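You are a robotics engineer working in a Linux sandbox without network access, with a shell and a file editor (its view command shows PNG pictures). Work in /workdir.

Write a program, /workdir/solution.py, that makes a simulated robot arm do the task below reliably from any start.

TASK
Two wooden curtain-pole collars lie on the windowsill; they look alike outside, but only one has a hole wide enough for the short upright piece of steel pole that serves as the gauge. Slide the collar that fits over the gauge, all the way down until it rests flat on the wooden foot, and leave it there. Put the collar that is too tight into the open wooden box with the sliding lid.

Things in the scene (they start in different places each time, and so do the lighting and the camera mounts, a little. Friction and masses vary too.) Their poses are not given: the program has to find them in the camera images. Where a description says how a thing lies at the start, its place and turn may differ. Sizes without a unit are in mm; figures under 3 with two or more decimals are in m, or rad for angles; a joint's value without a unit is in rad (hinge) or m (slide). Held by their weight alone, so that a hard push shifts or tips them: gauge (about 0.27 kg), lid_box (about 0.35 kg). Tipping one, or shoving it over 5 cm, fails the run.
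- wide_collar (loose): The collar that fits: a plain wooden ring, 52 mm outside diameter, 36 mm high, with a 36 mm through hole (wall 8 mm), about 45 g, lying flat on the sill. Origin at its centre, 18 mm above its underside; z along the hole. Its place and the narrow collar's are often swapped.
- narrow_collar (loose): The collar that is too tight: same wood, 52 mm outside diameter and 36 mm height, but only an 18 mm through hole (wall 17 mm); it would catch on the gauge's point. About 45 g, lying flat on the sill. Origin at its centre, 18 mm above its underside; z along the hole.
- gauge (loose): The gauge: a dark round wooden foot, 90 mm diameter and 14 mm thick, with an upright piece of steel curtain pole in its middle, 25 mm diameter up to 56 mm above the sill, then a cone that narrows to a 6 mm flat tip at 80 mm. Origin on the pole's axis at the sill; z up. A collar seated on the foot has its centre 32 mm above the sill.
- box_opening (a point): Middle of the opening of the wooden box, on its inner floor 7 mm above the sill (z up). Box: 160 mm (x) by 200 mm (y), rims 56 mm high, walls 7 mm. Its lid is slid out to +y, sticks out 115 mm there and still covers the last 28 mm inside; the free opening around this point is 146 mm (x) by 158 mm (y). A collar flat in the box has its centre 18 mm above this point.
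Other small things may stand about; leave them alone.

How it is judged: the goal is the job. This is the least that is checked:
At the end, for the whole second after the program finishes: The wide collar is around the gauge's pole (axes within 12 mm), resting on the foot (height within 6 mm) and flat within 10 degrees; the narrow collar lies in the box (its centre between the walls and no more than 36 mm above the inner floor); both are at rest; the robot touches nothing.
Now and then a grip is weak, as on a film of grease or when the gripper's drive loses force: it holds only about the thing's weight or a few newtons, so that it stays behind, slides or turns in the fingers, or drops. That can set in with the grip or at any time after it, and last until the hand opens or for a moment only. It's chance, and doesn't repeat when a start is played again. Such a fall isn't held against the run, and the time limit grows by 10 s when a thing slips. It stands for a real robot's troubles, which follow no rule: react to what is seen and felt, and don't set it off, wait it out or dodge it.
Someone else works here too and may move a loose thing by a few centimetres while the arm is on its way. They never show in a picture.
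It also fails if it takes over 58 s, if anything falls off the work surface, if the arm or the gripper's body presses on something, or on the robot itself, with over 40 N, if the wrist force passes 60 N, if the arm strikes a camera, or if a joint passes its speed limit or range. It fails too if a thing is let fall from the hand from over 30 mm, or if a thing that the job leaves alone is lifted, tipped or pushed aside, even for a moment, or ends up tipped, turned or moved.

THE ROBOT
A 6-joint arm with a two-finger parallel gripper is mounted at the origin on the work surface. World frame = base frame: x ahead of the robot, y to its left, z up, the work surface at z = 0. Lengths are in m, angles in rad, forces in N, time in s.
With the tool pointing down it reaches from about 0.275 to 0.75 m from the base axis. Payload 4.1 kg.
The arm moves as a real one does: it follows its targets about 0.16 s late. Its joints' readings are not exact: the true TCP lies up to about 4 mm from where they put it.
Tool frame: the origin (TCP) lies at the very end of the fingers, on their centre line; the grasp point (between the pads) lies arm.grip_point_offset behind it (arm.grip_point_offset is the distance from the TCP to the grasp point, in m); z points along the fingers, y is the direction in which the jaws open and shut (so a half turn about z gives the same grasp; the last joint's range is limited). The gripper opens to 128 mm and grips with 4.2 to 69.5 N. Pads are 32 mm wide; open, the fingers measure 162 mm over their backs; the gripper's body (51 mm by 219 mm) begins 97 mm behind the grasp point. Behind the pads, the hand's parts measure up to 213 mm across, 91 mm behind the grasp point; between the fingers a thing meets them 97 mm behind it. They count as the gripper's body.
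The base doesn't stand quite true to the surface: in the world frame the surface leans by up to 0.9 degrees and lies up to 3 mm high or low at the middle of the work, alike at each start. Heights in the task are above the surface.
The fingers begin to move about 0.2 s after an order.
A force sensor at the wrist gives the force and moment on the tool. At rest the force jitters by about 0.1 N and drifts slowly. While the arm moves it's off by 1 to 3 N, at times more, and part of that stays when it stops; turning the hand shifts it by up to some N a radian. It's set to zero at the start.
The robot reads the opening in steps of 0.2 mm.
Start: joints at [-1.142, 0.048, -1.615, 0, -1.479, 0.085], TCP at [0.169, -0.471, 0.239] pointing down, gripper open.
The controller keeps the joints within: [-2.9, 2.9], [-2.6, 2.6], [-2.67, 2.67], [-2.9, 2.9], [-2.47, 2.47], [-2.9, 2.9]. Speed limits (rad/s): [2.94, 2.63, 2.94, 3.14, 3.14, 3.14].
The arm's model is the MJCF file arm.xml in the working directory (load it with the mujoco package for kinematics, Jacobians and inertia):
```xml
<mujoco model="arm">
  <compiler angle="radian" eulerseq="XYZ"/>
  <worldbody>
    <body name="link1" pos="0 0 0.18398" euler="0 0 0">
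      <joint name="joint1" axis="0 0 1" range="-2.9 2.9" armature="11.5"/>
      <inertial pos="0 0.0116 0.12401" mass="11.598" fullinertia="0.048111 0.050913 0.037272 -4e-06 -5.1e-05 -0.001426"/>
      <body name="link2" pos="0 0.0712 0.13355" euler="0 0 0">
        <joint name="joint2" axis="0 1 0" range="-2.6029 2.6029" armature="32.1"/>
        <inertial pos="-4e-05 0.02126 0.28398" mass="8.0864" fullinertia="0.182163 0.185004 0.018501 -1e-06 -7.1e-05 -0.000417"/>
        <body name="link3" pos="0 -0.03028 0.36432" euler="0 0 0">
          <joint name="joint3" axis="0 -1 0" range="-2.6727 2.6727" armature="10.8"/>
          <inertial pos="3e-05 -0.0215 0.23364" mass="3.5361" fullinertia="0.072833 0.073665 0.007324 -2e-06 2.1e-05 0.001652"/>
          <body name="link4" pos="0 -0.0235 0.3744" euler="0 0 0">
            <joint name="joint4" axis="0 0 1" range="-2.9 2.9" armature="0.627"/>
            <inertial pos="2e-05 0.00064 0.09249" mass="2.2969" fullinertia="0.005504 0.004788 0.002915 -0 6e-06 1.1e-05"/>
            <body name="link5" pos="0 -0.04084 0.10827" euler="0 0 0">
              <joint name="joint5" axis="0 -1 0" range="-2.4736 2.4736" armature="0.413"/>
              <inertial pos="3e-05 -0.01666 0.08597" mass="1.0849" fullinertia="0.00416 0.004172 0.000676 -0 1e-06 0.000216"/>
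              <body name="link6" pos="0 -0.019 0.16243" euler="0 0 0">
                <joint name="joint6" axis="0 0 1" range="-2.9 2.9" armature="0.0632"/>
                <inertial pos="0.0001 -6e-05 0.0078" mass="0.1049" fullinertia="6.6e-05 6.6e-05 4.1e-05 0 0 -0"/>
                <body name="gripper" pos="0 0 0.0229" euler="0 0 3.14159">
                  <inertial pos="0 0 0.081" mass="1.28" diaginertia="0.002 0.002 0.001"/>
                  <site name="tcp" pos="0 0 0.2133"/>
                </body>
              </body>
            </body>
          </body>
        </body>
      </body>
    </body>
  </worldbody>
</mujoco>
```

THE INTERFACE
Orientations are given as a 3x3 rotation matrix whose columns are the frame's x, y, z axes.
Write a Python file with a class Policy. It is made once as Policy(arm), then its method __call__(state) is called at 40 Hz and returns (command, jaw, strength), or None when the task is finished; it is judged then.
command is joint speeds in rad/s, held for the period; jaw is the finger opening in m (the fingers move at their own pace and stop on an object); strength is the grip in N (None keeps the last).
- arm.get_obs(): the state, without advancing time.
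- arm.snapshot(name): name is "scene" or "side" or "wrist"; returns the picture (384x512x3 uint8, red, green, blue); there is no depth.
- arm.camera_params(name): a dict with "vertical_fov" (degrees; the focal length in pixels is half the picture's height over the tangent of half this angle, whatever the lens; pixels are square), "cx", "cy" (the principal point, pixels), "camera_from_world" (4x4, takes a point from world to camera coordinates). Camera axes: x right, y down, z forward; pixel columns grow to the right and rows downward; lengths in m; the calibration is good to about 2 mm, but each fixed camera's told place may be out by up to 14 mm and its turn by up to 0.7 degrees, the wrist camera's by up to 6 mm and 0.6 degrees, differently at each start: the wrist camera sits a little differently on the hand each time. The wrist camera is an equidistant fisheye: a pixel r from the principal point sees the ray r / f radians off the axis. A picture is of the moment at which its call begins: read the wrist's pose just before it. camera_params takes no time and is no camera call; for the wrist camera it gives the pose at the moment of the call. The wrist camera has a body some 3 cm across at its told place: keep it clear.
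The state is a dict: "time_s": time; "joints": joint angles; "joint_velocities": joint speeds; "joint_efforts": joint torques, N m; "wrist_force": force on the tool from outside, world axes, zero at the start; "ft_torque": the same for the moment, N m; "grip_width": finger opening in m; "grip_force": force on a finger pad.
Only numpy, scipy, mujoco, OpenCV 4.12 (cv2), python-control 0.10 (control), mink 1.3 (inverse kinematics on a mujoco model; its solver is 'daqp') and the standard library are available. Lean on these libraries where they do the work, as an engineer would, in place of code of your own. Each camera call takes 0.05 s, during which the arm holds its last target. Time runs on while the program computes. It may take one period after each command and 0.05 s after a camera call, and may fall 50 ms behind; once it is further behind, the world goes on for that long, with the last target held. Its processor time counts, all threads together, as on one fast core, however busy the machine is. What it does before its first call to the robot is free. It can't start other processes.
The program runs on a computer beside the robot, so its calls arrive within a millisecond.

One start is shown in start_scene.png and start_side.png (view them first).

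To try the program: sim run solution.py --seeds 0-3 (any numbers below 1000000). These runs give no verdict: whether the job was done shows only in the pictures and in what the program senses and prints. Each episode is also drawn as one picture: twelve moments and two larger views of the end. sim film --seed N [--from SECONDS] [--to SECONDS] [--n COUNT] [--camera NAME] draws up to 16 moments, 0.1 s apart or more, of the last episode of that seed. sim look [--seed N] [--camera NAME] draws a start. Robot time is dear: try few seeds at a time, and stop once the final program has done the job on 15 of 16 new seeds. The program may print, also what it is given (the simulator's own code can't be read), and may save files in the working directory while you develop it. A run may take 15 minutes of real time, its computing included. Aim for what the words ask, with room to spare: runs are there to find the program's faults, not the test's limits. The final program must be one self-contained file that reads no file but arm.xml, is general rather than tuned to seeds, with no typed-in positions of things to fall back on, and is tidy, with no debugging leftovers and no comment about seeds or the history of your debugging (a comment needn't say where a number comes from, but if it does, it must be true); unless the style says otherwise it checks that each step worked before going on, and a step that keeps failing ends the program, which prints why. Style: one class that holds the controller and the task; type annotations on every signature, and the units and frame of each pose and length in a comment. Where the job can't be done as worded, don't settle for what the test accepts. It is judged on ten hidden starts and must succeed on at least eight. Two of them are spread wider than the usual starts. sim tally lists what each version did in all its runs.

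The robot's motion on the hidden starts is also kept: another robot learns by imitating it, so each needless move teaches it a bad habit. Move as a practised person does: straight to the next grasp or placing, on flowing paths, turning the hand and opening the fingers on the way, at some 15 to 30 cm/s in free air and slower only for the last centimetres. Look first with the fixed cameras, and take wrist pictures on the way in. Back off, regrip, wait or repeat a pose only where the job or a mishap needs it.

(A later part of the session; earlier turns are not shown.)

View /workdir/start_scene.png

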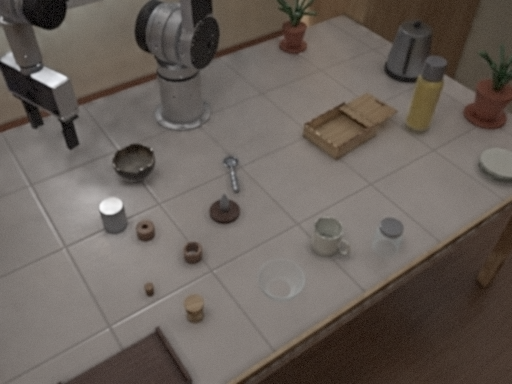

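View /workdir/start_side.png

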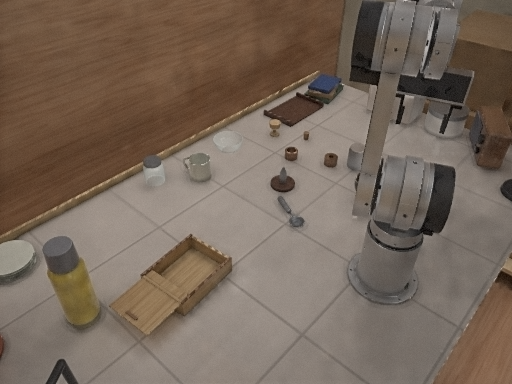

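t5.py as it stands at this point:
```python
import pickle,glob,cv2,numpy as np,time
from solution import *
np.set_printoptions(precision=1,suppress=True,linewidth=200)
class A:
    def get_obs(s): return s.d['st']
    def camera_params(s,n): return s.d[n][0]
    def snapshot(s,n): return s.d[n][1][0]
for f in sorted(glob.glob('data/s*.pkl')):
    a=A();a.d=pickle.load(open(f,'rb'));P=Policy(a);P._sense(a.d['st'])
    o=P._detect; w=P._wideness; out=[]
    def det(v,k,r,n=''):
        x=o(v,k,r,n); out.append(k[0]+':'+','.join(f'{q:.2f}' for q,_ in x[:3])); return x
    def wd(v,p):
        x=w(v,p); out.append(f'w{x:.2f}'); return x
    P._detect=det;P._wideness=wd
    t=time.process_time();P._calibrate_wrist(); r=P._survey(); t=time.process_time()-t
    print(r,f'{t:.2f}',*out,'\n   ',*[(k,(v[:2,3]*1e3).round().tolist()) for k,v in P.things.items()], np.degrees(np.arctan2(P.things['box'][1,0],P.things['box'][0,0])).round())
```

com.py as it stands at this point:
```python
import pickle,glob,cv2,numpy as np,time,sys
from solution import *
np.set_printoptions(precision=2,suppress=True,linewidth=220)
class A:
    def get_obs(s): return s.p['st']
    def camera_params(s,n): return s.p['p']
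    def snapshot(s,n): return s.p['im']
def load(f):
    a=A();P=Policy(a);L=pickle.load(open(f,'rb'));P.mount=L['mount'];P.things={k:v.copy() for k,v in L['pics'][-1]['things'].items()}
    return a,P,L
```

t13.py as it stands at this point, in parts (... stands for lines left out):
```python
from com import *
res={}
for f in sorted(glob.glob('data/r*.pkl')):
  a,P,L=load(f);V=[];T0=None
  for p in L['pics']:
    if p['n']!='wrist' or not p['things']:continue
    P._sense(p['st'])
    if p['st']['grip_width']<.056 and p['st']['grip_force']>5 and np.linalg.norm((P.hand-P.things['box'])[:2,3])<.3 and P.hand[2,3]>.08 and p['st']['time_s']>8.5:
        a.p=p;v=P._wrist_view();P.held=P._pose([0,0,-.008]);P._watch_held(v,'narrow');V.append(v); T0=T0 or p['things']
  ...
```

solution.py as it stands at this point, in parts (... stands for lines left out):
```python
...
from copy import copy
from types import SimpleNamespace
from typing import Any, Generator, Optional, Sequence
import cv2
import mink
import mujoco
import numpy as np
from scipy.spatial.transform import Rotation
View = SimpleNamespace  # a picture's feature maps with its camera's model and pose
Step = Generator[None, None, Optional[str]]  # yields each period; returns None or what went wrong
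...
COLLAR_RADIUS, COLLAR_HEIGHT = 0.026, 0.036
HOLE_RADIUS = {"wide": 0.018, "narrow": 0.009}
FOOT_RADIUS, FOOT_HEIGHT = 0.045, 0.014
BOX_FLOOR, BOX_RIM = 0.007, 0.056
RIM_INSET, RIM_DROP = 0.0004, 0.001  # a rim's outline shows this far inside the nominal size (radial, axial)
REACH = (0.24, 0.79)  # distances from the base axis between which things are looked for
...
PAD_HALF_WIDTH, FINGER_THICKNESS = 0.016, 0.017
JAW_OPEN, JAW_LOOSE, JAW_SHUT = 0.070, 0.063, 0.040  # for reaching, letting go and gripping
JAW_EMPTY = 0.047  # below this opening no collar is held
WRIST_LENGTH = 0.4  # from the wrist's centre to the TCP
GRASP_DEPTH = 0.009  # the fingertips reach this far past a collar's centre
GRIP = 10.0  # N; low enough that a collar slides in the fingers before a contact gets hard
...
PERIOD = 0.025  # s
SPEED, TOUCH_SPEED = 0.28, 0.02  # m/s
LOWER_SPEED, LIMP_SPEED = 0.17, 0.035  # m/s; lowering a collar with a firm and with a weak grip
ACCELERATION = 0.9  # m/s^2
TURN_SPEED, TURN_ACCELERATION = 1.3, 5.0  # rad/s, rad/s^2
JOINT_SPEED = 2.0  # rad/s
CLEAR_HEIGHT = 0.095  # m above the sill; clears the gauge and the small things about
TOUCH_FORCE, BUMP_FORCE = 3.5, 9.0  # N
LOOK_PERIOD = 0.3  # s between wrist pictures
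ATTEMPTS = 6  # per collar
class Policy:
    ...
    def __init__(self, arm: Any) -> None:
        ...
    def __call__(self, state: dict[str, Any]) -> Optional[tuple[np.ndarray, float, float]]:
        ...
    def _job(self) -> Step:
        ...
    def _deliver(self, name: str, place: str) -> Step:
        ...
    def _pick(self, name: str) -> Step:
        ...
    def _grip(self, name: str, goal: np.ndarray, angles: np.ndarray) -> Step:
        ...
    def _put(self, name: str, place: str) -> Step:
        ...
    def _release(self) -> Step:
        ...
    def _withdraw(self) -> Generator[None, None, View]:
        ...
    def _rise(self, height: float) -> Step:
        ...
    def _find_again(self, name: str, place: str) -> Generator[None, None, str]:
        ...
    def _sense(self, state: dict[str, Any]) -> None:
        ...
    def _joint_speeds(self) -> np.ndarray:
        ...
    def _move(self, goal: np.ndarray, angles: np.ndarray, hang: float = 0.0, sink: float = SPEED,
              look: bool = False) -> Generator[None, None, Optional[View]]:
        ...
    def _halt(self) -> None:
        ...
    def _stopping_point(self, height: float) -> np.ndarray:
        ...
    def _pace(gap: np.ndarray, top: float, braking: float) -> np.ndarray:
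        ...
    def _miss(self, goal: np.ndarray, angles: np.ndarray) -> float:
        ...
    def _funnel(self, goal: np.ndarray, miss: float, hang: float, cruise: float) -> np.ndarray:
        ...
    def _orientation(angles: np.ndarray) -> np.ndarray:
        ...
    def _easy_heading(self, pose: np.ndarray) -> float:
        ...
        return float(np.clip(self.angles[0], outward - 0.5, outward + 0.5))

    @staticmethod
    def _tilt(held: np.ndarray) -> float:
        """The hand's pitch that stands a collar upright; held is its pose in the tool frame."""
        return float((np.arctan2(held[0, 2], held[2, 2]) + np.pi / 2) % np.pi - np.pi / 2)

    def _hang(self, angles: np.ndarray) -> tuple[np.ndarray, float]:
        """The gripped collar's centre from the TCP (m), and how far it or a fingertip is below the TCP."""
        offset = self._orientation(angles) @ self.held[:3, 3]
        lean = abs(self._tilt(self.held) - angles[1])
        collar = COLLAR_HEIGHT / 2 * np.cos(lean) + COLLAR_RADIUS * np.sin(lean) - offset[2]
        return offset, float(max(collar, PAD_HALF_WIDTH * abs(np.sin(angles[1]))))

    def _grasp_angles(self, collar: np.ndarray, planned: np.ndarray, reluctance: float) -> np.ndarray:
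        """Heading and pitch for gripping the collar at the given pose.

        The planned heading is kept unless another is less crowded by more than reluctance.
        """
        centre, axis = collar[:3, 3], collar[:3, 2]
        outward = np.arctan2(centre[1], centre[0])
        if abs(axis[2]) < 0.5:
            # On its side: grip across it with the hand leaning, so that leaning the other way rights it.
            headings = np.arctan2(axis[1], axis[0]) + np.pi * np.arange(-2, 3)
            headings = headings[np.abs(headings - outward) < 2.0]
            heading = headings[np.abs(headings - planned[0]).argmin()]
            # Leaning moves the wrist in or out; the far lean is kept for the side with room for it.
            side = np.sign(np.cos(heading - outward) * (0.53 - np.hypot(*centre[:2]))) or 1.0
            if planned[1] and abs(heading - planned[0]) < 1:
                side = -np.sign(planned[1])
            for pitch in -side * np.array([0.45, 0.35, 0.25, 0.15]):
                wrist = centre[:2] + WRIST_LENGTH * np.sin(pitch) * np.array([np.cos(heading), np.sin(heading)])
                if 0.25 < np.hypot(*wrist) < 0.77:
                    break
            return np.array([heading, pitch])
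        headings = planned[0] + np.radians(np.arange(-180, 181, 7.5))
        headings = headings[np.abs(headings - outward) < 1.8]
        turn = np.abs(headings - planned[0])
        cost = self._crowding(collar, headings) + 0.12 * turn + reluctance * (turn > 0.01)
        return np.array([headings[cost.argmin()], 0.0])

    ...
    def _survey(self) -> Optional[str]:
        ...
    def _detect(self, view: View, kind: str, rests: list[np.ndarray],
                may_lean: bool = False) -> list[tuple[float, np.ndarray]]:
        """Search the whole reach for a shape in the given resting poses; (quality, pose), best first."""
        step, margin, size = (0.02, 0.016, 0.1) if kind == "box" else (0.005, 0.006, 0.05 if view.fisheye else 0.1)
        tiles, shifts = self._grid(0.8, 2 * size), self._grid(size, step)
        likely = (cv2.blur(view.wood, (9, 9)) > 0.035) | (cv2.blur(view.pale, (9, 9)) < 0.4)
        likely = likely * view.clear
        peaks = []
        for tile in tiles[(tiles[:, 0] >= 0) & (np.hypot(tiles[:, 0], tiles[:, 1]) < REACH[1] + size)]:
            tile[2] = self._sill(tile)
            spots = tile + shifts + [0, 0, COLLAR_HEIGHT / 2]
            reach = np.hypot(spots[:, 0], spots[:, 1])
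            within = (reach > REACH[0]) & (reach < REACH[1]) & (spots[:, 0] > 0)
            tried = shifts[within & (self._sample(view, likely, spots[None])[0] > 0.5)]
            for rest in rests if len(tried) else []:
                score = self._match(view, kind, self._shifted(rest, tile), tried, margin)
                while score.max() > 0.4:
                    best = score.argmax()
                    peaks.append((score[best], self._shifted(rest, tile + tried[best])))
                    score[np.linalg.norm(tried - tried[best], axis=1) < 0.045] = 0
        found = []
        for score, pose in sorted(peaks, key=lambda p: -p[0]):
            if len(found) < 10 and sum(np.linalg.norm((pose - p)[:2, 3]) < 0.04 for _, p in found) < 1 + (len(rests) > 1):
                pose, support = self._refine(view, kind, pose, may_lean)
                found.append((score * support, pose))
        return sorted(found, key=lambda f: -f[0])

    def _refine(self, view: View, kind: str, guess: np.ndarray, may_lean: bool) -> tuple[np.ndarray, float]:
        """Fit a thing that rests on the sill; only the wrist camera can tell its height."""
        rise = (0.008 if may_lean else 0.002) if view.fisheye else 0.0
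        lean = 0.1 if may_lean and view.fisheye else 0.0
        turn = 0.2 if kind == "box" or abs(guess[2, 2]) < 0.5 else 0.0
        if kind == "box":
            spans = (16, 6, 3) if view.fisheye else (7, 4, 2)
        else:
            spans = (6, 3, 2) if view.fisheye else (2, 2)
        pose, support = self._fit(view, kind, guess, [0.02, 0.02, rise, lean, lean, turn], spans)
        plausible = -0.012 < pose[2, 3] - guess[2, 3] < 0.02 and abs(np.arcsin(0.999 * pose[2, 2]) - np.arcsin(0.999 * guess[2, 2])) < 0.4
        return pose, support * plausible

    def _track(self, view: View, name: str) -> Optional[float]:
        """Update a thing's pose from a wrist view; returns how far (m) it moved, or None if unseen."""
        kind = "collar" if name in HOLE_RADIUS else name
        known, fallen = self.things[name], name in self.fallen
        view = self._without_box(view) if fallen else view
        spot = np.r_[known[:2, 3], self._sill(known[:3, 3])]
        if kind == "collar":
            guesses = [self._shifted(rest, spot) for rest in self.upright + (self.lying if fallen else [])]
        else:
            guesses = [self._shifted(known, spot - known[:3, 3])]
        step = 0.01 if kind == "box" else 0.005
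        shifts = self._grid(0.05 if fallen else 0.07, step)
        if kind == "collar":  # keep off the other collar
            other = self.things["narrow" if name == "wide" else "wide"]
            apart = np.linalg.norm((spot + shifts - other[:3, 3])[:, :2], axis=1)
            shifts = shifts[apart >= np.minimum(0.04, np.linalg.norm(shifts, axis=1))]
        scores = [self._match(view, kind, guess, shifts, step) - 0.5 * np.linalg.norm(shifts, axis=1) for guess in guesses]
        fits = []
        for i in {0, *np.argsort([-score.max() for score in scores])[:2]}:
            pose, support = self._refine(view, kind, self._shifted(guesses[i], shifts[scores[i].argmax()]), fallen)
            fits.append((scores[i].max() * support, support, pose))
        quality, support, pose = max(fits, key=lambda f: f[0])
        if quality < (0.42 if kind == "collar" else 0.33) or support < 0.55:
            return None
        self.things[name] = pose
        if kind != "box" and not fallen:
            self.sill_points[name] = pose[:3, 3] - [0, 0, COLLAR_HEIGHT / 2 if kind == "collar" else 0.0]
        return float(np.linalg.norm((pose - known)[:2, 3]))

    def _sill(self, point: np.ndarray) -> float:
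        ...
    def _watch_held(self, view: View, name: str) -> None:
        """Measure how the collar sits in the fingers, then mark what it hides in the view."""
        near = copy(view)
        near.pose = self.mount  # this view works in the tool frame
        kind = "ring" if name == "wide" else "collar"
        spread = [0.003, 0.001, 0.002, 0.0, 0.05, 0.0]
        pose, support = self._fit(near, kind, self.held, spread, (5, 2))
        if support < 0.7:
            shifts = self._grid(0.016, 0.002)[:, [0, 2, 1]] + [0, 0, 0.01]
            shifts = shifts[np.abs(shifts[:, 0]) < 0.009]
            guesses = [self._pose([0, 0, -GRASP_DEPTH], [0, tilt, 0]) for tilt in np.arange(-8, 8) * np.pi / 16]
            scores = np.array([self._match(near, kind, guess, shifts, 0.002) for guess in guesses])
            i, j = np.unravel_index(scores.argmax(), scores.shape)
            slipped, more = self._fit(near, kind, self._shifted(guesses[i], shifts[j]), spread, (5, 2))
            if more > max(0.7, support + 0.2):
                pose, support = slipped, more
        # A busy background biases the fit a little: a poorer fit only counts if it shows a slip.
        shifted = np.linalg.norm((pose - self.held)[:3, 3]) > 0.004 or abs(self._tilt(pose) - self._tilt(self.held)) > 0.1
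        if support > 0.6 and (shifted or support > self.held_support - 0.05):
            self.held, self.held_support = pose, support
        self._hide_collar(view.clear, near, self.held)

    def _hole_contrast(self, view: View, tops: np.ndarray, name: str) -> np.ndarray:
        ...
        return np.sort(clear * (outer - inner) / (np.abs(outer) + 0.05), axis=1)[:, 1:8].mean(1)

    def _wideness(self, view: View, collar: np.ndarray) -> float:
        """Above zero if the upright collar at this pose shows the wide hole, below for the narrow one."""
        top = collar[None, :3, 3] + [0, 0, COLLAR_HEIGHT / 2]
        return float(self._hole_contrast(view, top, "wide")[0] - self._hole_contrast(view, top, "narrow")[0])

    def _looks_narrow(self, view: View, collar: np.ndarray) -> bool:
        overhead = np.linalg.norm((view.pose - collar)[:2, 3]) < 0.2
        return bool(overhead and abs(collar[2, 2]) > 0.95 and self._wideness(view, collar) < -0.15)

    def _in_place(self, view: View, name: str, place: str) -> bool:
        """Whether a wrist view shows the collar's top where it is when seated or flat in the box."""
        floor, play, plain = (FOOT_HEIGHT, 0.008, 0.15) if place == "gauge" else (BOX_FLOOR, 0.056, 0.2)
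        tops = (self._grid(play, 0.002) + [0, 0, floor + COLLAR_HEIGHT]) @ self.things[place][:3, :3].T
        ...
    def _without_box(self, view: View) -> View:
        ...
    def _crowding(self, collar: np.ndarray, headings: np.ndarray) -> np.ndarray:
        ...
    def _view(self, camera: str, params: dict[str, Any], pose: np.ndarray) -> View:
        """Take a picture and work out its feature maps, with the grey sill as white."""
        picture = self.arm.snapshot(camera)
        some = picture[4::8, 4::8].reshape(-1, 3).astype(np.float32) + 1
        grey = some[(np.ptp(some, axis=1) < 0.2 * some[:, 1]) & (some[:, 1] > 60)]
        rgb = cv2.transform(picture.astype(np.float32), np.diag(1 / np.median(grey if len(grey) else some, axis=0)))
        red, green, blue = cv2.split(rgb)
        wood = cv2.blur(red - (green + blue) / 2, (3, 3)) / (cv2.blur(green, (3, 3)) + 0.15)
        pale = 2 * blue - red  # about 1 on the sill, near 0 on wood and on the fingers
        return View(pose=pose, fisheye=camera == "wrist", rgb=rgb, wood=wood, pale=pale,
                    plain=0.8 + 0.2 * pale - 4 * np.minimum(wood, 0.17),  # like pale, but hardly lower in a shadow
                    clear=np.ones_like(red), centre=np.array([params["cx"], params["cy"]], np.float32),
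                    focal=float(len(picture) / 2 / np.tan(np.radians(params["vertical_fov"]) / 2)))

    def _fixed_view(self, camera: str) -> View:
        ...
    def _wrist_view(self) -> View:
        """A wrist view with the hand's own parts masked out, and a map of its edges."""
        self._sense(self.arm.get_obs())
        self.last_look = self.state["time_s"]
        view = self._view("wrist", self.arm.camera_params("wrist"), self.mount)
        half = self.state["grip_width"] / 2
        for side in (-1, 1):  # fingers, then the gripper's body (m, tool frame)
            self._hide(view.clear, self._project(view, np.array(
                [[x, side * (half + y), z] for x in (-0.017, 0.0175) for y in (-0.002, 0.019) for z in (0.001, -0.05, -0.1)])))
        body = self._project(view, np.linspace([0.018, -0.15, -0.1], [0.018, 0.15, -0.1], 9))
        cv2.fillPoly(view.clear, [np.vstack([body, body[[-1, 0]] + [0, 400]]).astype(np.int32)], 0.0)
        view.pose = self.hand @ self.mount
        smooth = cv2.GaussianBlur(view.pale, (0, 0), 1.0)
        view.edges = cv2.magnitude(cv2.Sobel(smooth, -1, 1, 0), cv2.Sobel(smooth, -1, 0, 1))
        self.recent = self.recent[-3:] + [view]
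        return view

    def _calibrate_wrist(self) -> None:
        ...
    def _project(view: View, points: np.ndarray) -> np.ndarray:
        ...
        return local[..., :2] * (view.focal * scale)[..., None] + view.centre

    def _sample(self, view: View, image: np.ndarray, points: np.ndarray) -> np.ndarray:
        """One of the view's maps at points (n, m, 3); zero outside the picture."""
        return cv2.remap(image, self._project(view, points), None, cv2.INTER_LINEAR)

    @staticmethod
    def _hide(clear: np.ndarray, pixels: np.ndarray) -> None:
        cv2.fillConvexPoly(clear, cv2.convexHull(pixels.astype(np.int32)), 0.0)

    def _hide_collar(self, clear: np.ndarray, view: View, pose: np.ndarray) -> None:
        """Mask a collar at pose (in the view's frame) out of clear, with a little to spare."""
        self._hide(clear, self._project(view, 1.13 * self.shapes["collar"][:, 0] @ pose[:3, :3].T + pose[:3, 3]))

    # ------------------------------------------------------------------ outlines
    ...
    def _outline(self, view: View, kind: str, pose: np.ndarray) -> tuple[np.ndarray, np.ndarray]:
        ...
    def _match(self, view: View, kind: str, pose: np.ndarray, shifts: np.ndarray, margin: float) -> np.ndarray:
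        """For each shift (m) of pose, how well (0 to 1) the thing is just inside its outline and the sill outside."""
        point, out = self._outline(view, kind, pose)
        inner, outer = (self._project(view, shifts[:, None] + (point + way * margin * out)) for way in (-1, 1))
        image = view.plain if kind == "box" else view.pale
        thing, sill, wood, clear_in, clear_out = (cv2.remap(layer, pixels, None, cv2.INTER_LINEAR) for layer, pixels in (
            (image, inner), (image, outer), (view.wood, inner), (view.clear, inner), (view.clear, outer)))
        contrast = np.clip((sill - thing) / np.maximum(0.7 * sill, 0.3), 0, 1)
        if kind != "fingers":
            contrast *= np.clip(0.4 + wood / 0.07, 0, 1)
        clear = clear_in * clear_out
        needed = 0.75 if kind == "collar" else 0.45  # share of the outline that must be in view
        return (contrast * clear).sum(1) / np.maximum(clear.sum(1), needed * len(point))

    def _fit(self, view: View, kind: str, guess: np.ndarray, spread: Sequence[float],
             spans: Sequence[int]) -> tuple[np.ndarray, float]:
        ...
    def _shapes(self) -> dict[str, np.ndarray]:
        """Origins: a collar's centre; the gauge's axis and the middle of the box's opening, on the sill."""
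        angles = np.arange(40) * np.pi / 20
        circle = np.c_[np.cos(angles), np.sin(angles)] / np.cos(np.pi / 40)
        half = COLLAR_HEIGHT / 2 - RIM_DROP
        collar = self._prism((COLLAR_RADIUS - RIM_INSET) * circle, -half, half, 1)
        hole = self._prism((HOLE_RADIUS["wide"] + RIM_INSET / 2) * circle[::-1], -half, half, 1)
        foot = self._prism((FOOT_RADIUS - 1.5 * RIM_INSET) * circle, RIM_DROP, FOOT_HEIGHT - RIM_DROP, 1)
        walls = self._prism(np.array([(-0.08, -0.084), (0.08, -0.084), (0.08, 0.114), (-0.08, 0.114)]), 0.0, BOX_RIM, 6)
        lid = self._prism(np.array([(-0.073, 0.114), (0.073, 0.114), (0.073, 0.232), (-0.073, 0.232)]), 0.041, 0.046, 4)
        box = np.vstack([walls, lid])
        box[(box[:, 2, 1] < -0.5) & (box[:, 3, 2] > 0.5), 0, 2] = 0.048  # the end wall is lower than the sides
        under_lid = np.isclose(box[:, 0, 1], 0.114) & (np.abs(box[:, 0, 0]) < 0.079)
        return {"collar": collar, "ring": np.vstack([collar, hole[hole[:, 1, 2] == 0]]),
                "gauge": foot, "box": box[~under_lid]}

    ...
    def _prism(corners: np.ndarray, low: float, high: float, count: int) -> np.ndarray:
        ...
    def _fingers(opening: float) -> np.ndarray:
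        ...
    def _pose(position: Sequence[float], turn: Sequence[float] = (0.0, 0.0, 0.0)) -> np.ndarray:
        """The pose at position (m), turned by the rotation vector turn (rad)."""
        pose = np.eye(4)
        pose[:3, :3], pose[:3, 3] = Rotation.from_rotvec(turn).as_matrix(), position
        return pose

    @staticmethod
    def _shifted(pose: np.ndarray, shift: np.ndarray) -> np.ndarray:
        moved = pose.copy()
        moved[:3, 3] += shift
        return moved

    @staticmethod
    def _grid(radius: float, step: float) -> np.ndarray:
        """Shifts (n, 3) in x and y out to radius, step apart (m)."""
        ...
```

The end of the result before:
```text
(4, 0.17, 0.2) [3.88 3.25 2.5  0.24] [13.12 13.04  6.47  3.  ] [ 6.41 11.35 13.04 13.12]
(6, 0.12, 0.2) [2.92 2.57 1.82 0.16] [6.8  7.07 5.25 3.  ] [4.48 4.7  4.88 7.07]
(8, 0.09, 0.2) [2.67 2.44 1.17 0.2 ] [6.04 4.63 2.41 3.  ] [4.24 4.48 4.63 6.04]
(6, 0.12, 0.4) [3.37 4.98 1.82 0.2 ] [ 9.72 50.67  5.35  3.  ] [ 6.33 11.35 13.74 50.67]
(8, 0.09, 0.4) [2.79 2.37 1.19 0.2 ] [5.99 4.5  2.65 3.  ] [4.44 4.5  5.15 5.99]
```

```bash
cd /workdir; sed -i 's/- 4 \* np.minimum(wood, 0.17)/- 8 * np.minimum(wood, 0.09)/; /self.dbg = /d' solution.py; python3 t5.py | cut -c1-52 | paste - -; go(){ cat solution.py devlog.py inject2.py > dev$2.py; echo "$1" >> dev$2.py; echo "== $1"; sim run dev$2.py --seeds $2 | grep -v picture; }; go 'MODE="late";GR=.02' 25-27; sed -n 1,345p solution.py
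```

```text
None 0.37 b:0.68,0.64,0.29 b:0.58,0.49,0.39 g:0.76,0	    ('box', [549.0, 329.0]) ('gauge', [462.0, 47.0])
None 0.34 b:0.70,0.62,0.28 b:0.55,0.54,0.45 g:0.77,0	    ('box', [436.0, 283.0]) ('gauge', [542.0, -34.0]
None 0.31 b:0.60,0.60,0.33 b:0.61,0.60,0.40 g:0.75,0	    ('box', [582.0, 240.0]) ('gauge', [490.0, -128.0
None 0.32 b:0.73,0.73,0.27 b:0.46,0.45,0.45 g:0.84,0	    ('box', [547.0, 298.0]) ('gauge', [522.0, -98.0]
None 0.26 b:0.67,0.56,0.34 b:0.68,0.51,0.44 g:0.89,0	    ('box', [386.0, 223.0]) ('gauge', [592.0, -95.0]
None 0.31 b:0.58,0.40,0.28 b:0.63,0.58,0.47 g:0.70,0	    ('box', [466.0, 332.0]) ('gauge', [532.0, 72.0])
None 0.27 b:0.54,0.53,0.31 b:0.51,0.50,0.31 g:0.76,0	    ('box', [619.0, 291.0]) ('gauge', [467.0, -30.0]
None 0.32 b:0.74,0.65,0.39 b:0.44,0.42,0.35 g:0.82,0	    ('box', [534.0, 260.0]) ('gauge', [645.0, 120.0]
None 0.32 b:0.80,0.76,0.27 b:0.46,0.45,0.40 g:0.76,0	    ('box', [580.0, 127.0]) ('gauge', [456.0, -83.0]
None 0.32 b:0.78,0.59,0.40 b:0.59,0.35,0.28 g:0.84,0	    ('box', [565.0, 339.0]) ('gauge', [512.0, 27.0])
None 0.29 b:0.79,0.72,0.47 b:0.59,0.56,0.45 g:0.67,0	    ('box', [614.0, 147.0]) ('gauge', [501.0, -77.0]
None 0.37 b:0.66,0.55,0.26 b:0.42,0.42,0.36 g:0.77,0	    ('box', [530.0, 197.0]) ('gauge', [502.0, -51.0]
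== MODE="late";GR=.02
seed 25: ran (16.32 s, 0.37 s of it while the program computed)
  peaks (forces smoothed over 0.04 s; joint_speed as a share of its limit): {'wrist_N': 9.43, 'joint_speed': 0.23}
  printed:
    5.59 halt: ref-hand -26.0 bottom over sill 71.1
    5.77 halt: ref-hand 7.4 bottom over sill 57.9
    5.8 s, wide collar: it slipped out of the fingers.
    6.57 in_place wide [0.35] True
    9.4 s, narrow collar: it slipped out of the fingers.
    10.37 in_place narrow [0.] False
    14.07 halt: ref-hand -13.2 bottom over sill 108.4
    14.34 halt: ref-hand -5.7 bottom over sill 104.9
    14.3 s, narrow collar: it slipped out of the fingers.
    14.74 in_place narrow [0.13] False
    It fell over the box's opening and no camera sees it outside, so it is taken to be inside.
    Done: both collars are in place.
    data/r1799214501.25.pkl
seed 26: ran (12.88 s, 0.63 s of it while the program computed)
  peaks (forces smoothed over 0.04 s; joint_speed as a share of its limit): {'wrist_N': 7.04, 'joint_speed': 0.31}
  printed:
    4.74 halt: ref-hand -26.8 bottom over sill 80.4
    4.92 halt: ref-hand 7.4 bottom over sill 67.2
    4.9 s, wide collar: it slipped out of the fingers.
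    5.69 in_place wide [0.25] True
    10.49 halt: ref-hand -13.6 bottom over sill 106.2
    10.69 halt: ref-hand -1.1 bottom over sill 100.8
    10.7 s, narrow collar: it slipped out of the fingers.
    11.09 in_place narrow [0.08] False
    It fell over the box's opening and no camera sees it outside, so it is taken to be inside.
    Done: both collars are in place.
    data/r1799214498.16.pkl
seed 27: ran (13.01 s, 0.31 s of it while the program computed)
  peaks (forces smoothed over 0.04 s; joint_speed as a share of its limit): {'wrist_N': 6.56, 'joint_speed': 0.36}; upsets: ['wide_collar was moved 32 mm at 1.6 s']
  printed:
    2.01 heading -51->-6 crowd [0.27 0.02]
    5.38 halt: ref-hand -26.0 bottom over sill 81.4
    5.61 halt: ref-hand 1.5 bottom over sill 72.3
    5.6 s, wide collar: it slipped out of the fingers.
    6.31 in_place wide [0.17] True
    11.01 halt: ref-hand -12.6 bottom over sill 106.9
    11.26 halt: ref-hand -3.8 bottom over sill 102.4
    11.3 s, narrow collar: it slipped out of the fingers.
    11.66 in_place narrow [0.4] True
    Done: both collars are in place.
    data/r1799214488.67.pkl
3 run
"""Slide the wide collar onto the gauge and put the narrow collar into the box.

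The fixed cameras find the things roughly. On the way in, the wrist camera refines
them by fitting their outlines, and measures how a collar sits between the fingers.

Lengths are in m, angles in rad, forces in N and times in s. A pose is a 4x4 matrix.
Poses and points are in the world (base) frame unless a comment names another frame.
"""
from copy import copy
from types import SimpleNamespace
from typing import Any, Generator, Optional, Sequence

import cv2
import mink
import mujoco
import numpy as np
from scipy.spatial.transform import Rotation

View = SimpleNamespace  # a picture's feature maps with its camera's model and pose
Step = Generator[None, None, Optional[str]]  # yields each period; returns None or what went wrong

# The things (m; heights above the sill).
COLLAR_RADIUS, COLLAR_HEIGHT = 0.026, 0.036
HOLE_RADIUS = {"wide": 0.018, "narrow": 0.009}
FOOT_RADIUS, FOOT_HEIGHT = 0.045, 0.014
BOX_FLOOR, BOX_RIM = 0.007, 0.056
RIM_INSET, RIM_DROP = 0.0004, 0.001  # a rim's outline shows this far inside the nominal size (radial, axial)
REACH = (0.24, 0.79)  # distances from the base axis between which things are looked for

# The hand (m, tool frame).
PAD_HALF_WIDTH, FINGER_THICKNESS = 0.016, 0.017
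JAW_OPEN, JAW_LOOSE, JAW_SHUT = 0.070, 0.063, 0.040  # for reaching, letting go and gripping
JAW_EMPTY = 0.047  # below this opening no collar is held
WRIST_LENGTH = 0.4  # from the wrist's centre to the TCP
GRASP_DEPTH = 0.009  # the fingertips reach this far past a collar's centre
GRIP = 10.0  # N; low enough that a collar slides in the fingers before a contact gets hard

# Motion.
PERIOD = 0.025  # s
SPEED, TOUCH_SPEED = 0.28, 0.02  # m/s
LOWER_SPEED, LIMP_SPEED = 0.17, 0.035  # m/s; lowering a collar with a firm and with a weak grip
ACCELERATION = 0.9  # m/s^2
TURN_SPEED, TURN_ACCELERATION = 1.3, 5.0  # rad/s, rad/s^2
JOINT_SPEED = 2.0  # rad/s
CLEAR_HEIGHT = 0.095  # m above the sill; clears the gauge and the small things about
TOUCH_FORCE, BUMP_FORCE = 3.5, 9.0  # N
LOOK_PERIOD = 0.3  # s between wrist pictures
ATTEMPTS = 6  # per collar


class Policy:
    """Perception, motion control and the task's sequence."""

    def __init__(self, arm: Any) -> None:
        cv2.setNumThreads(1)
        self.arm = arm
        model = mujoco.MjModel.from_xml_path("arm.xml")
        self.sensed = mink.Configuration(model)
        self.target = mink.Configuration(model)
        self.tcp_task = mink.FrameTask("tcp", "site", position_cost=1.0, orientation_cost=0.05)
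        self.ik_limits = [mink.ConfigurationLimit(model, min_distance_from_limits=0.05)]
        self.shapes = self._shapes()
        # A collar's ways to rest on the sill, with its centre over the origin.
        self.upright = [self._pose([0, 0, COLLAR_HEIGHT / 2])]
        self.lying = [self._pose([0, 0, COLLAR_RADIUS], np.pi / 2 * np.array([np.cos(a), np.sin(a), 0]))
                      for a in np.arange(8) * np.pi / 8]

        self.state: dict[str, Any] = {}
        self.hand = np.eye(4)  # measured pose of the tool
        self.position, self.velocity = np.zeros(3), np.zeros(3)  # TCP reference (m, m/s)
        self.angles, self.spin = np.zeros(2), np.zeros(2)  # heading of tool x, pitch about the jaw axis
        self.jaw = JAW_OPEN
        self.mount = np.eye(4)  # wrist camera's pose in the tool frame
        self.held = np.eye(4)  # gripped collar's pose in the tool frame
        self.held_support = 0.0  # how well a picture bore that pose out
        self.things: dict[str, np.ndarray] = {}  # poses of "wide", "narrow", "gauge" and "box"
        self.sill_points: dict[str, np.ndarray] = {}  # where the wrist camera saw things stand
        self.fallen: set[str] = set()  # collars that may no longer stand flat
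        self.recent: list[View] = []  # the latest wrist views
        self.last_look, self.owed_periods = -np.inf, 0
        self.script = self._job()

    def __call__(self, state: dict[str, Any]) -> Optional[tuple[np.ndarray, float, float]]:
        self._sense(state)
        try:
            next(self.script)
        except StopIteration as end:
            print(f"Stopped: {end.value}." if end.value else "Done: both collars are in place.")
            return None
        return self._joint_speeds(), self.jaw, GRIP

    # ------------------------------------------------------------------ the task

    def _job(self) -> Step:
        self.target.update(self.state["joints"])
        self.position = self.hand[:3, 3].copy()
        self.angles[0] = np.arctan2(self.hand[1, 0], self.hand[0, 0])
        self._calibrate_wrist()
        for _ in range(3):
            trouble = self._survey()
            if not trouble:
                break
        if not trouble:
            trouble = yield from self._deliver("wide", "gauge")
        if not trouble:
            trouble = yield from self._deliver("narrow", "box")
        yield from self._rise(CLEAR_HEIGHT)
        return trouble

    def _deliver(self, name: str, place: str) -> Step:
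        """Bring a collar to its place, finding and fetching it again after a mishap."""
        trouble = None
        for _ in range(ATTEMPTS):
            trouble = yield from self._pick(name)
            if not trouble:
                trouble = yield from self._put(name, place)
            if not trouble:
                return None
            print(f"{self.state['time_s']:.1f} s, {name} collar: {trouble}.")
            if name not in self.fallen:  # it is still in the hand, too high to let go
                return f"the {name} collar cannot be set down"
            yield from self._withdraw()
            outcome = yield from self._find_again(name, place)
            if outcome != "found":
                return None if outcome == "in place" else f"the {name} collar is lost from sight"
        return f"the {name} collar failed {ATTEMPTS} times; the last time {trouble}"

    def _pick(self, name: str) -> Step:
        """Go to a collar while watching it, and grip it from above."""
        self.jaw = JAW_OPEN
        angles = np.array([self._easy_heading(self.things[name]), 0.0])
        steady, seen_at, calm = False, self.state["time_s"], self.state["wrist_force"][2]
        deadline = seen_at + 10.0
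        while True:
            goal = self.things[name][:3, 3] - GRASP_DEPTH * np.array([0, 0, 1.0])  # TCP
            miss = self._miss(goal, angles)
            if steady and miss < 0.003 and self.position[2] - goal[2] < 0.003:
                break
            height = self.hand[2, 3] - goal[2]
            if height > CLEAR_HEIGHT:
                calm = self.state["wrist_force"][2]
            elif self.state["wrist_force"][2] - calm > BUMP_FORCE:
                self._halt()
                self.fallen.add(name)
                return "the fingers met something on the way down"
            if miss > 0.05:
                seen_at = self.state["time_s"]
            if self.state["time_s"] > min(seen_at + 1.5, deadline):
                self.fallen.add(name)
                return "it is not to be seen at rest where it was expected"
            aim = self._funnel(goal, miss if steady else max(miss, 0.012), 0.0, 0.16)
            view = yield from self._move(aim, angles, look=miss < 0.3 and height > 0.055)
            if not view:
                continue
            before = self.things[name]
            moved = self._track(view, name)
            if moved is None:
                steady = steady and height < CLEAR_HEIGHT - 0.02
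            else:
                if steady and moved > 0.006:  # someone has moved it
                    for earlier in self.recent[:-1]:
                        self._hide_collar(earlier.clear, earlier, before)
                    if height < CLEAR_HEIGHT - 0.02:
                        self._halt()
                seen_at, steady = self.state["time_s"], name not in self.fallen or moved < 0.004  # it may be rolling
                if name == "wide" and self._looks_narrow(view, self.things[name]):
                    self.things["wide"], self.things["narrow"] = self.things["narrow"], self.things["wide"]
                    steady = False
                elif height > CLEAR_HEIGHT - 0.01:
                    angles = self._grasp_angles(self.things[name], angles, 0.1 if miss > 0.04 else 0.3)
        return (yield from self._grip(name, goal, angles))

    def _grip(self, name: str, goal: np.ndarray, angles: np.ndarray) -> Step:
        """Shut the fingers at the TCP position goal; shut them anew once if the grip feels weak."""
        for retry in (False, True):
            if retry:
                yield from self._release()
            self.jaw, deadline = JAW_SHUT, self.state["time_s"] + 0.8
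            while self.state["time_s"] < deadline and self.state["grip_force"] < 0.7 * GRIP:
                yield from self._move(goal, angles)
            if not JAW_EMPTY < self.state["grip_width"] < 2 * COLLAR_RADIUS + 0.008:
                self.fallen.add(name)
                return "the fingers did not shut on it"
            if self.state["grip_force"] >= 0.7 * GRIP:
                break
        # The pads centre the collar and leave it free to turn about the jaw axis only.
        held = np.linalg.inv(self.hand) @ self.things[name]
        self.held = self._pose(held[:3, 3] * [1, 0, 1], [0, self._tilt(held), 0])
        self.held_support = 0.0
        return None

    def _put(self, name: str, place: str) -> Step:
        """Carry the gripped collar to its place, lower it until it touches, and let go."""
        self.fallen.discard(name)
        source, gripped = self.things[name][:3, 3].copy(), self.held.copy()
        heading, source_heading = self._easy_heading(self.things[place]), self.angles[0]
        steady, going_back, seen_at = False, False, self.state["time_s"]
        calm, deadline = self.state["wrist_force"][2], seen_at + 12.0
        while True:
            # Fingers that lose the collar close over it, and must not come down on it.
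            empty, limp = self.state["grip_width"] < JAW_EMPTY, self.state["grip_force"] < 0.55 * GRIP
            if self.velocity[2] < 0 and (empty or (limp and self.velocity[2] < -1.5 * LIMP_SPEED)):
                self._halt()
            if empty:
                self.fallen.add(name)
                self.things[name] = self.hand @ self.held
                return "it slipped out of the fingers"
            # A collar that is badly held, or was picked up on its side, is stood back on the sill.
            tilt = self._tilt(self.held)
            weak = limp or self.held[2, 3] - gripped[2, 3] > 0.012
            going_back |= weak and np.hypot(*(self.position - source)[:2]) < 0.03
            going_back |= abs(tilt) > (0.35 if name == "wide" else 0.8)
            if going_back:
                spot, floor = source, self._sill(source)
                angles = np.array([source_heading, np.clip(tilt, -0.6, 0.6)])
            else:
                spot = self.things[place][:3, 3]
                floor = spot[2] + (FOOT_HEIGHT if place == "gauge" else BOX_FLOOR)
                angles = np.array([heading, np.clip(tilt, -0.35, 0.35) if abs(tilt) > 0.07 else 0.0])
            offset, hang = self._hang(angles)
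            goal = np.r_[spot[:2] - offset[:2], floor + hang]  # TCP when the collar touches down
            miss, left = self._miss(goal, angles), self.position[2] - goal[2]
            height = self.hand[2, 3] - goal[2]

            push = self.state["wrist_force"][2] - calm
            lowering = miss < 0.012 and self.velocity[2] < 0
            if lowering and push > (TOUCH_FORCE if height < 0.008 else BUMP_FORCE):
                self._halt()
                if height < (0.015 if place == "gauge" and not going_back else 0.025):
                    break
                print(f"{self.state['time_s']:.1f} s, {name} collar: it caught {height * 1000:.0f} mm too high.")
                steady, going_back = False, going_back or self.state["time_s"] > deadline - 5.0
                yield from self._rise(CLEAR_HEIGHT + hang)
                seen_at = self.state["time_s"]
            elif miss < 0.003 and (height < -0.008 or self.hand[2, 3] < floor + 0.003):
                break
            calm += (0.15 if lowering else 1.0) * push
            if miss > 0.05:
                seen_at = self.state["time_s"]
            going_back = going_back or (not steady and self.state["time_s"] > seen_at + 3.0)
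            if self.state["time_s"] > deadline + 6.0:
                return "it could not be set down"

            aim = self._funnel(goal - [0, 0, 0.015], miss if steady or going_back else max(miss, 0.012), hang, 0.125)
            if not (steady or going_back) and self.state["time_s"] > seen_at + 0.9:
                aim[:2] -= 0.04 * self.hand[:2, 0]  # the collar may be hiding the place: look past it
            sink = min(TOUCH_SPEED + 4.5 * max(0.0, left - 0.001), LIMP_SPEED if limp else LOWER_SPEED)
            view = yield from self._move(aim, angles, hang, sink, look=height > (0.07 if lowering else 0.02))
            if view:
                self._watch_held(view, name)
                moved = self._track(view, place) if miss < 0.3 and not going_back else None
                if moved is None:
                    steady = steady and miss < 0.03
                else:
                    if steady and lowering and place == "gauge" and moved > 0.006:  # someone has moved it
                        self._halt()
                    seen_at, steady = self.state["time_s"], True

        self.things[name] = self.hand @ self.held
        self.fallen.add(name)
        if going_back:
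            return "it was set back on the sill for a better grip"
        view = yield from self._withdraw()
        return None if self._in_place(view, name, place) else f"it is not seen on the {place} after letting go"

    def _release(self) -> Step:
        """Open the fingers and keep still until they are off the collar."""
        self.jaw, deadline = JAW_LOOSE, self.state["time_s"] + 1.0
        goal, angles = self._stopping_point(0.0), self.angles.copy()
        while self.state["grip_width"] < 2 * COLLAR_RADIUS + 0.002 and self.state["time_s"] < deadline:
            yield from self._move(goal, angles)
        return None

    def _withdraw(self) -> Generator[None, None, View]:
        """Let go and start upward; returns a wrist view taken on the way up."""
        yield from self._release()
        sill = self._sill(self.position)
        goal, angles = self._stopping_point(CLEAR_HEIGHT + 0.015), self.angles.copy()
        while True:
            view = yield from self._move(goal, angles, look=self.position[2] > sill + 0.08)
            if view:
                return view

    def _rise(self, height: float) -> Step:
        """Come to rest at least height (m) above the sill."""
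        goal, angles = self._stopping_point(height), self.angles.copy()
        while np.linalg.norm(goal - self.position) > 0.003 or np.linalg.norm(self.velocity) > 0.03:
            yield from self._move(goal, angles)
        return None

    def _find_again(self, name: str, place: str) -> Generator[None, None, str]:
        """Look for a collar with all cameras, then from higher up; returns "in place", "found" or "lost"."""
        spot = self.things[name][:2, 3]  # where it was last known
        taken = [self.things[other][:2, 3] for other in ("wide", "narrow", "gauge") if other != name]
        over_box = np.abs(np.linalg.solve(self.things["box"], self.things[name])[:2, 3]).max() < 0.06
        yield from self._rise(CLEAR_HEIGHT + 0.015)
        for height in (0.17, 0.24, None):
            wrist = self._wrist_view()
            if self._in_place(wrist, name, place):
                return "in place"
            best, best_pose = 0.0, None
            for camera in ("wrist", "side", "scene"):
                view = self._without_box(wrist if camera == "wrist" else self._fixed_view(camera))
                for quality, pose in self._detect(view, "collar", self.upright + self.lying, True):
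                    quality -= 0.8 * max(0.0, np.linalg.norm(pose[:2, 3] - spot) - 0.2)  # it seldom rolls far
                    apart = np.linalg.norm(pose[:2, 3] - taken, axis=1).min() > (0.03 if view.fisheye else 0.05)
                    if apart and quality > best:
                        best, best_pose = quality, pose
                if best > (0.5 if camera == "scene" else 0.65):
                    self.things[name] = best_pose
                    return "found"
            if place == "box" and over_box:  # on its side it does not show against the box's wood
                print("It fell over the box's opening and no camera sees it outside, so it is taken to be inside.")
                return "in place"
            if height:
                goal = np.r_[spot * np.clip(np.hypot(*spot) - 0.03, 0.3, 0.68) / np.hypot(*spot), height]
                angles = np.array([self._easy_heading(self.things[name]), 0.0])
                while self._miss(goal, angles) + abs(height - self.position[2]) > 0.002:
                    yield from self._move(goal, angles)
        return "lost"

    # ------------------------------------------------------------------ motion

    def _sense(self, state: dict[str, Any]) -> None:
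        self.state = state
        self.sensed.update(state["joints"])
        self.hand = self.sensed.get_transform_frame_to_world("tcp", "site").as_matrix()

    def _joint_speeds(self) -> np.ndarray:
        """Joint speeds (rad/s) that bring the arm's target to the reference in one period."""
        before = self.target.q
        turn = mink.SO3.from_matrix(self._orientation(self.angles))
        self.tcp_task.set_target(mink.SE3.from_rotation_and_translation(turn, self.position))
        for _ in range(2):
            speeds = mink.solve_ik(self.target, [self.tcp_task], PERIOD, "daqp", 1e-6, limits=self.ik_limits)
            self.target.integrate_inplace(speeds, PERIOD)
        speeds = (self.target.q - before) / PERIOD
        speeds /= max(1.0, np.abs(speeds).max() / JOINT_SPEED)
        self.target.update(before + speeds * PERIOD)
        return speeds

    def _move(self, goal: np.ndarray, angles: np.ndarray, hang: float = 0.0, sink: float = SPEED,
              look: bool = False) -> Generator[None, None, Optional[View]]:
        """Advance the reference one period toward the TCP position goal; may return a wrist view.
```

```bash
cd /workdir; python3 - <<'E'
s=open('solution.py').read()
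def rep(a,b):
    global s
    assert s.count(a)==1,(s.count(a),a); s=s.replace(a,b)
a=s.index("    def _put("); b=s.index("    def _release")
s=s[:a]+'''    def _put(self, name: str, place: str) -> Step:
        """Carry the gripped collar to its place, lower it until it touches, and let go.

        A collar that is badly held, or was picked up on its side, is stood back on the sill instead.
        """
        self.fallen.discard(name)
        source = np.r_[self.things[name][:2, 3], self._sill(self.things[name][:3, 3])]  # where it stood
        heading, source_heading = self._easy_heading(self.things[place]), self.angles[0]
        rest = np.array([0, 0, FOOT_HEIGHT if place == "gauge" else BOX_FLOOR])  # from the place's origin
        gripped_depth, calm = self.held[2, 3], self.state["wrist_force"][2]
        started = seen_at = self.state["time_s"]
        sighted = going_back = False
        while self.state["time_s"] < started + 18.0:
            # Fingers that lose the collar close over it, and must not come down on it.
            empty, limp = self.state["grip_width"] < JAW_EMPTY, self.state["grip_force"] < 0.55 * GRIP
            if self.velocity[2] < 0 and (empty or (limp and self.velocity[2] < -1.5 * LIMP_SPEED)):
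                self._halt()
            if empty:
                self._let_fall(name)
                return "it slipped out of the fingers"
            weak = limp or self.held[2, 3] - gripped_depth > 0.012
            going_back |= weak and np.hypot(*(self.position - source)[:2]) < 0.03
            going_back |= abs(self._tilt(self.held)) > (0.35 if name == "wide" else 0.8)
            going_back |= not sighted and self.state["time_s"] > seen_at + 3.0

            spot = source if going_back else self.things[place][:3, 3] + rest
            goal, angles, hang = self._landing(spot, *((source_heading, 0.6) if going_back else (heading, 0.35)))
            miss, height = self._miss(goal, angles), self.hand[2, 3] - goal[2]
            lowering = miss < 0.012 and self.velocity[2] < 0
            push = self.state["wrist_force"][2] - calm
            calm += (0.15 if lowering else 1.0) * push  # follows the sensor's slow errors
            touched = lowering and push > (TOUCH_FORCE if height < 0.008 else BUMP_FORCE)
            if touched or (miss < 0.003 and (height < -0.008 or self.hand[2, 3] < spot[2] + 0.003)):
                self._halt()
                if height < (0.015 if place == "gauge" and not going_back else 0.025):
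                    return (yield from self._leave(name, None if going_back else place))
                print(f"{self.state['time_s']:.1f} s, {name} collar: it caught {height * 1000:.0f} mm too high.")
                yield from self._rise(CLEAR_HEIGHT + hang)
                sighted, seen_at = False, self.state["time_s"]
                going_back |= seen_at > started + 7.0
            if miss > 0.05:
                seen_at = self.state["time_s"]

            aim = self._funnel(goal - [0, 0, 0.015], miss if sighted or going_back else max(miss, 0.012), hang, 0.125)
            if not (sighted or going_back) and self.state["time_s"] > seen_at + 0.9:
                aim[:2] -= 0.04 * self.hand[:2, 0]  # the collar may be hiding the place: look past it
            sink = TOUCH_SPEED + 4.5 * max(0.0, self.position[2] - goal[2] - 0.001)
            view = yield from self._move(aim, angles, hang, min(sink, LIMP_SPEED if limp else LOWER_SPEED),
                                         look=height > (0.07 if lowering else 0.02))
            if not view:
                continue
            self._watch_held(view, name)
            moved = self._track(view, place) if miss < 0.3 and not going_back else None
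            if moved is None:
                sighted = sighted and (miss < 0.03 or place == "box")
            else:
                if sighted and lowering and place == "gauge" and moved > 0.006:  # someone has moved it
                    self._halt()
                sighted, seen_at = True, self.state["time_s"]
        return "it could not be set down"

    def _leave(self, name: str, place: Optional[str]) -> Step:
        """Let go of a collar that has been set down at place (None: on the sill) and check on it."""
        self._let_fall(name)
        if place is None:
            return "it was set back on the sill for a better grip"
        view = yield from self._withdraw()
        return None if self._in_place(view, name, place) else f"it is not seen at the {place} after letting go"

    def _let_fall(self, name: str) -> None:
        """Note where the collar leaves the hand; it may come to rest in any way."""
        self.things[name] = self.hand @ self.held
        self.fallen.add(name)

'''.replace("_let_fall","_note_parting")+s[b:]
a=s.index("    def _hang("); b=s.index("    def _grasp_angles")
s=s[:a]+'''    def _landing(self, spot: np.ndarray, heading: float, most_pitch: float) -> tuple[np.ndarray, np.ndarray, float]:
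        """How to stand the gripped collar on the point spot, as upright as most_pitch (rad) allows.

        Returns the TCP position, the heading and pitch, and how far (m) the load hangs below the TCP.
        """
        tilt = self._tilt(self.held)
        angles = np.array([heading, np.clip(tilt, -most_pitch, most_pitch) if abs(tilt) > 0.07 else 0.0])
        offset, lean = self._orientation(angles) @ self.held[:3, 3], abs(tilt - angles[1])
        collar = COLLAR_HEIGHT / 2 * np.cos(lean) + COLLAR_RADIUS * np.sin(lean) - offset[2]
        hang = float(max(collar, PAD_HALF_WIDTH * abs(np.sin(angles[1]))))
        return np.r_[spot[:2] - offset[:2], spot[2] + hang], angles, hang

'''+s[b:]
rep('''        return View(pose=pose, fisheye=camera == "wrist", rgb=rgb, wood=wood, pale=pale,
                    plain=0.8 + 0.2 * pale - 8 * np.minimum(wood, 0.09),  # like pale, but hardly lower in a shadow
''','''        full = 0.09 if camera == "wrist" else 0.17  # from above, the box's walls show grazing and washed out
        plain = 0.8 + 0.2 * pale - 0.7 * np.minimum(wood / full, 1)  # like pale, but hardly lower in a shadow
        return View(pose=pose, fisheye=camera == "wrist", rgb=rgb, wood=wood, pale=pale, plain=plain,
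''')
rep('''        plausible = -0.012 < pose[2, 3] - guess[2, 3] < 0.02 and abs(np.arcsin(0.999 * pose[2, 2]) - np.arcsin(0.999 * guess[2, 2])) < 0.4
''','''        tipped = abs(np.arcsin(0.999 * pose[2, 2]) - np.arcsin(0.999 * guess[2, 2]))
        plausible = -0.012 < pose[2, 3] - guess[2, 3] < 0.02 and tipped < 0.4
''')
rep('''    def _looks_narrow(self, view: View, collar: np.ndarray) -> bool:
''','''    def _looks_narrow(self, view: View, collar: np.ndarray) -> bool:
        """Whether a wrist view from nearly overhead plainly shows the narrow hole in the collar at this pose."""
''')
rep('''    def _hide(clear: np.ndarray, pixels: np.ndarray) -> None:
''','''    def _hide(clear: np.ndarray, pixels: np.ndarray) -> None:
        """Mask the hull of pixels (n, 2) out of clear."""
''')
rep('''    def _shifted(pose: np.ndarray, shift: np.ndarray) -> np.ndarray:
''','''    def _shifted(pose: np.ndarray, shift: np.ndarray) -> np.ndarray:
        """The pose moved by shift (m, in the frame the pose is given in)."""
''')
rep('''                seen_at, steady = self.state["time_s"], name not in self.fallen or moved < 0.004  # it may be rolling
''','''                seen_at = self.state["time_s"]
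                steady = name not in self.fallen or moved < 0.004  # a fallen one may still be rolling
''')
rep("goal = self.things[name][:3, 3] - GRASP_DEPTH * np.array([0, 0, 1.0])  # TCP","goal = self.things[name][:3, 3] - [0, 0, GRASP_DEPTH]  # TCP")
rep('''            if len(found) < 10 and sum(np.linalg.norm((pose - p)[:2, 3]) < 0.04 for _, p in found) < 1 + (len(rests) > 1):
''','''            repeats = sum(np.linalg.norm((pose - p)[:2, 3]) < 0.04 for _, p in found)
            if len(found) < 10 and repeats < min(2, len(rests)):
''')
rep('''            self._hide(view.clear, self._project(view, np.array(
                [[x, side * (half + y), z] for x in (-0.017, 0.0175) for y in (-0.002, 0.019) for z in (0.001, -0.05, -0.1)])))
''','''            corners = [[x, side * (half + y), z]
                       for x in (-0.017, 0.0175) for y in (-0.002, 0.019) for z in (0.001, -0.05, -0.1)]
            self._hide(view.clear, self._project(view, np.array(corners)))
''')
rep('''        thing, sill, wood, clear_in, clear_out = (cv2.remap(layer, pixels, None, cv2.INTER_LINEAR) for layer, pixels in (
            (image, inner), (image, outer), (view.wood, inner), (view.clear, inner), (view.clear, outer)))
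''','''        thing, wood, clear_in = (cv2.remap(m, inner, None, cv2.INTER_LINEAR) for m in (image, view.wood, view.clear))
        sill, clear_out = (cv2.remap(m, outer, None, cv2.INTER_LINEAR) for m in (image, view.clear))
''')
a=s.index("        walls = self._prism(np.array"); b=s.index("        box[(box[:, 2, 1]")
s=s[:a]+'''        walls = np.array([(-0.08, -0.084), (0.08, -0.084), (0.08, 0.114), (-0.08, 0.114)])
        lid = np.array([(-0.073, 0.114), (0.073, 0.114), (0.073, 0.232), (-0.073, 0.232)])
        box = np.vstack([self._prism(walls, 0.0, BOX_RIM, 6), self._prism(lid, 0.041, 0.046, 4)])
'''+s[b:]
rep('''        scores = [self._match(view, kind, guess, shifts, step) - 0.5 * np.linalg.norm(shifts, axis=1) for guess in guesses]
''','''        far = 0.5 * np.linalg.norm(shifts, axis=1)
        scores = [self._match(view, kind, guess, shifts, step) - far for guess in guesses]
''')
rep('''        shifted = np.linalg.norm((pose - self.held)[:3, 3]) > 0.004 or abs(self._tilt(pose) - self._tilt(self.held)) > 0.1
        if support > 0.6 and (shifted or support''','''        slid = np.linalg.norm((pose - self.held)[:3, 3]) > 0.004
        turned = abs(self._tilt(pose) - self._tilt(self.held)) > 0.1
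        if support > 0.6 and (slid or turned or support''')
open('solution.py','w').write(s)
E
awk 'length>120{print FILENAME":"FNR": "length}' solution.py; python3 -m pyflakes solution.py 2>&1 | head; grep -n "dbg\|seed" solution.py
cat > t14.py <<'E'
from com import *
for f in sorted(glob.glob('data/r*.pkl')):
    a,P,L=load(f);pics=L['pics'];P.things={}
    class B:
        def camera_params(s,n): return next(p for p in pics if p['n']==n)['p']
        def snapshot(s,n): return next(p for p in pics if p['n']==n)['im']
    P.arm=B();P._sense(pics[0]['st']);fo=P._fit;su=[]
    def fit(*x):
        r=fo(*x);su.append(r[1]);return r
    P._fit=fit;P._calibrate_wrist();c=su[0];r=P._survey()
    T=pics[-1]['things'];print(f'{c:.2f}',r,[round(np.linalg.norm((P.things[k]-T[k])[:2,3])*1e3) for k in('box','gauge')],end=' | ')
E
python3 t14.py
```

```text
0.95 None [1, 1] | 0.94 None [11, 20] | 0.94 None [3, 2] | 0.98 None [9, 12] | 1.00 None [22, 21] | 0.95 None [4, 6] | 1.00 None [24, 24] | 0.94 None [28, 30] | 1.00 None [19, 19] | 0.98 None [21, 16] | 1.00 None [19, 19] | 0.94 None [15, 16] | 0.94 None [3, 6] | 0.94 None [3, 7] | 0.94 None [14, 17] | 0.94 None [15, 16] | 0.95 None [13, 11] | 1.00 None [2, 7] | 0.92 None [17, 18] | 1.00 None [20, 20] | 0.97 None [14, 16] | 0.94 None [10, 14] | 0.94 None [8, 16] | 0.97 None [8, 8] | 0.94 None [5, 1] | 1.00 None [6, 8] | 0.94 None [8, 8] | 0.94 None [4, 2] |
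```

```bash
cd /workdir; python3 - <<'E'
s=open('solution.py').read()
a='''            moved = self._track(view, name)
            if moved is None:
                steady ='''
assert s.count(a)==1
s=s.replace(a,'''            moved = self._track(view, name)
            if name == "wide" and "narrow" not in self.sill_points:  # pin down its double as well
                self._track(view, "narrow")
            if moved is None:
                steady =''')
a='''                    self.things["wide"], self.things["narrow"] = self.things["narrow"], self.things["wide"]
'''
s=s.replace(a,a+'''                    self.sill_points.clear()
''')
open('solution.py','w').write(s)
E
sim run solution.py --seeds 100-107
```

```text
seed 100: ran (18.57 s, 0.27 s of it while the program computed)
  peaks (forces smoothed over 0.04 s; joint_speed as a share of its limit): {'wrist_N': 17.42, 'joint_speed': 0.22}
  printed:
    4.1 s, wide collar: it slipped out of the fingers.
    Done: both collars are in place.
seed 101: ran (15.31 s, 0.28 s of it while the program computed)
  peaks (forces smoothed over 0.04 s; joint_speed as a share of its limit): {'wrist_N': 19.65, 'joint_speed': 0.22}
  printed:
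    Done: both collars are in place.
seed 102: ran (16.03 s, 0.31 s of it while the program computed)
  peaks (forces smoothed over 0.04 s; joint_speed as a share of its limit): {'wrist_N': 17.7, 'joint_speed': 0.23}; upsets: ['wide_collar was moved 26 mm at 1.4 s']
  printed:
    Done: both collars are in place.
seed 103: ran (15.47 s, 0.35 s of it while the program computed)
  peaks (forces smoothed over 0.04 s; joint_speed as a share of its limit): {'wrist_N': 18.51, 'joint_speed': 0.2}; upsets: ['wide_collar was moved 18 mm at 1.2 s']
  printed:
    Done: both collars are in place.
seed 104: ran (16.59 s, 0.29 s of it while the program computed)
  peaks (forces smoothed over 0.04 s; joint_speed as a share of its limit): {'wrist_N': 18.54, 'joint_speed': 0.2}
  printed:
    Done: both collars are in place.
seed 105: ran (16.13 s, 0.31 s of it while the program computed)
  peaks (forces smoothed over 0.04 s; joint_speed as a share of its limit): {'wrist_N': 18.55, 'joint_speed': 0.28}; upsets: ['wide_collar was moved 29 mm at 1.6 s']
  printed:
    Done: both collars are in place.
seed 106: ran (14.71 s, 0.28 s of it while the program computed)
  peaks (forces smoothed over 0.04 s; joint_speed as a share of its limit): {'wrist_N': 17.74, 'joint_speed': 0.2}
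  printed:
    Done: both collars are in place.
seed 107: ran (16.82 s, 0.32 s of it while the program computed)
  peaks (forces smoothed over 0.04 s; joint_speed as a share of its limit): {'wrist_N': 18.21, 'joint_speed': 0.62}
  printed:
    Done: both collars are in place.
seed 100 drawn, picture: /workdir/pics/film_51_100.png
seed 101 drawn, picture: /workdir/pics/film_51_101.png
seed 102 drawn, picture: /workdir/pics/film_51_102.png
seed 103 drawn, picture: /workdir/pics/film_51_103.png
seed 104 drawn, picture: /workdir/pics/film_51_104.png
seed 105 drawn, picture: /workdir/pics/film_51_105.png
seed 106 drawn, picture: /workdir/pics/film_51_106.png
seed 107 drawn, picture: /workdir/pics/film_51_107.png
8 run
```

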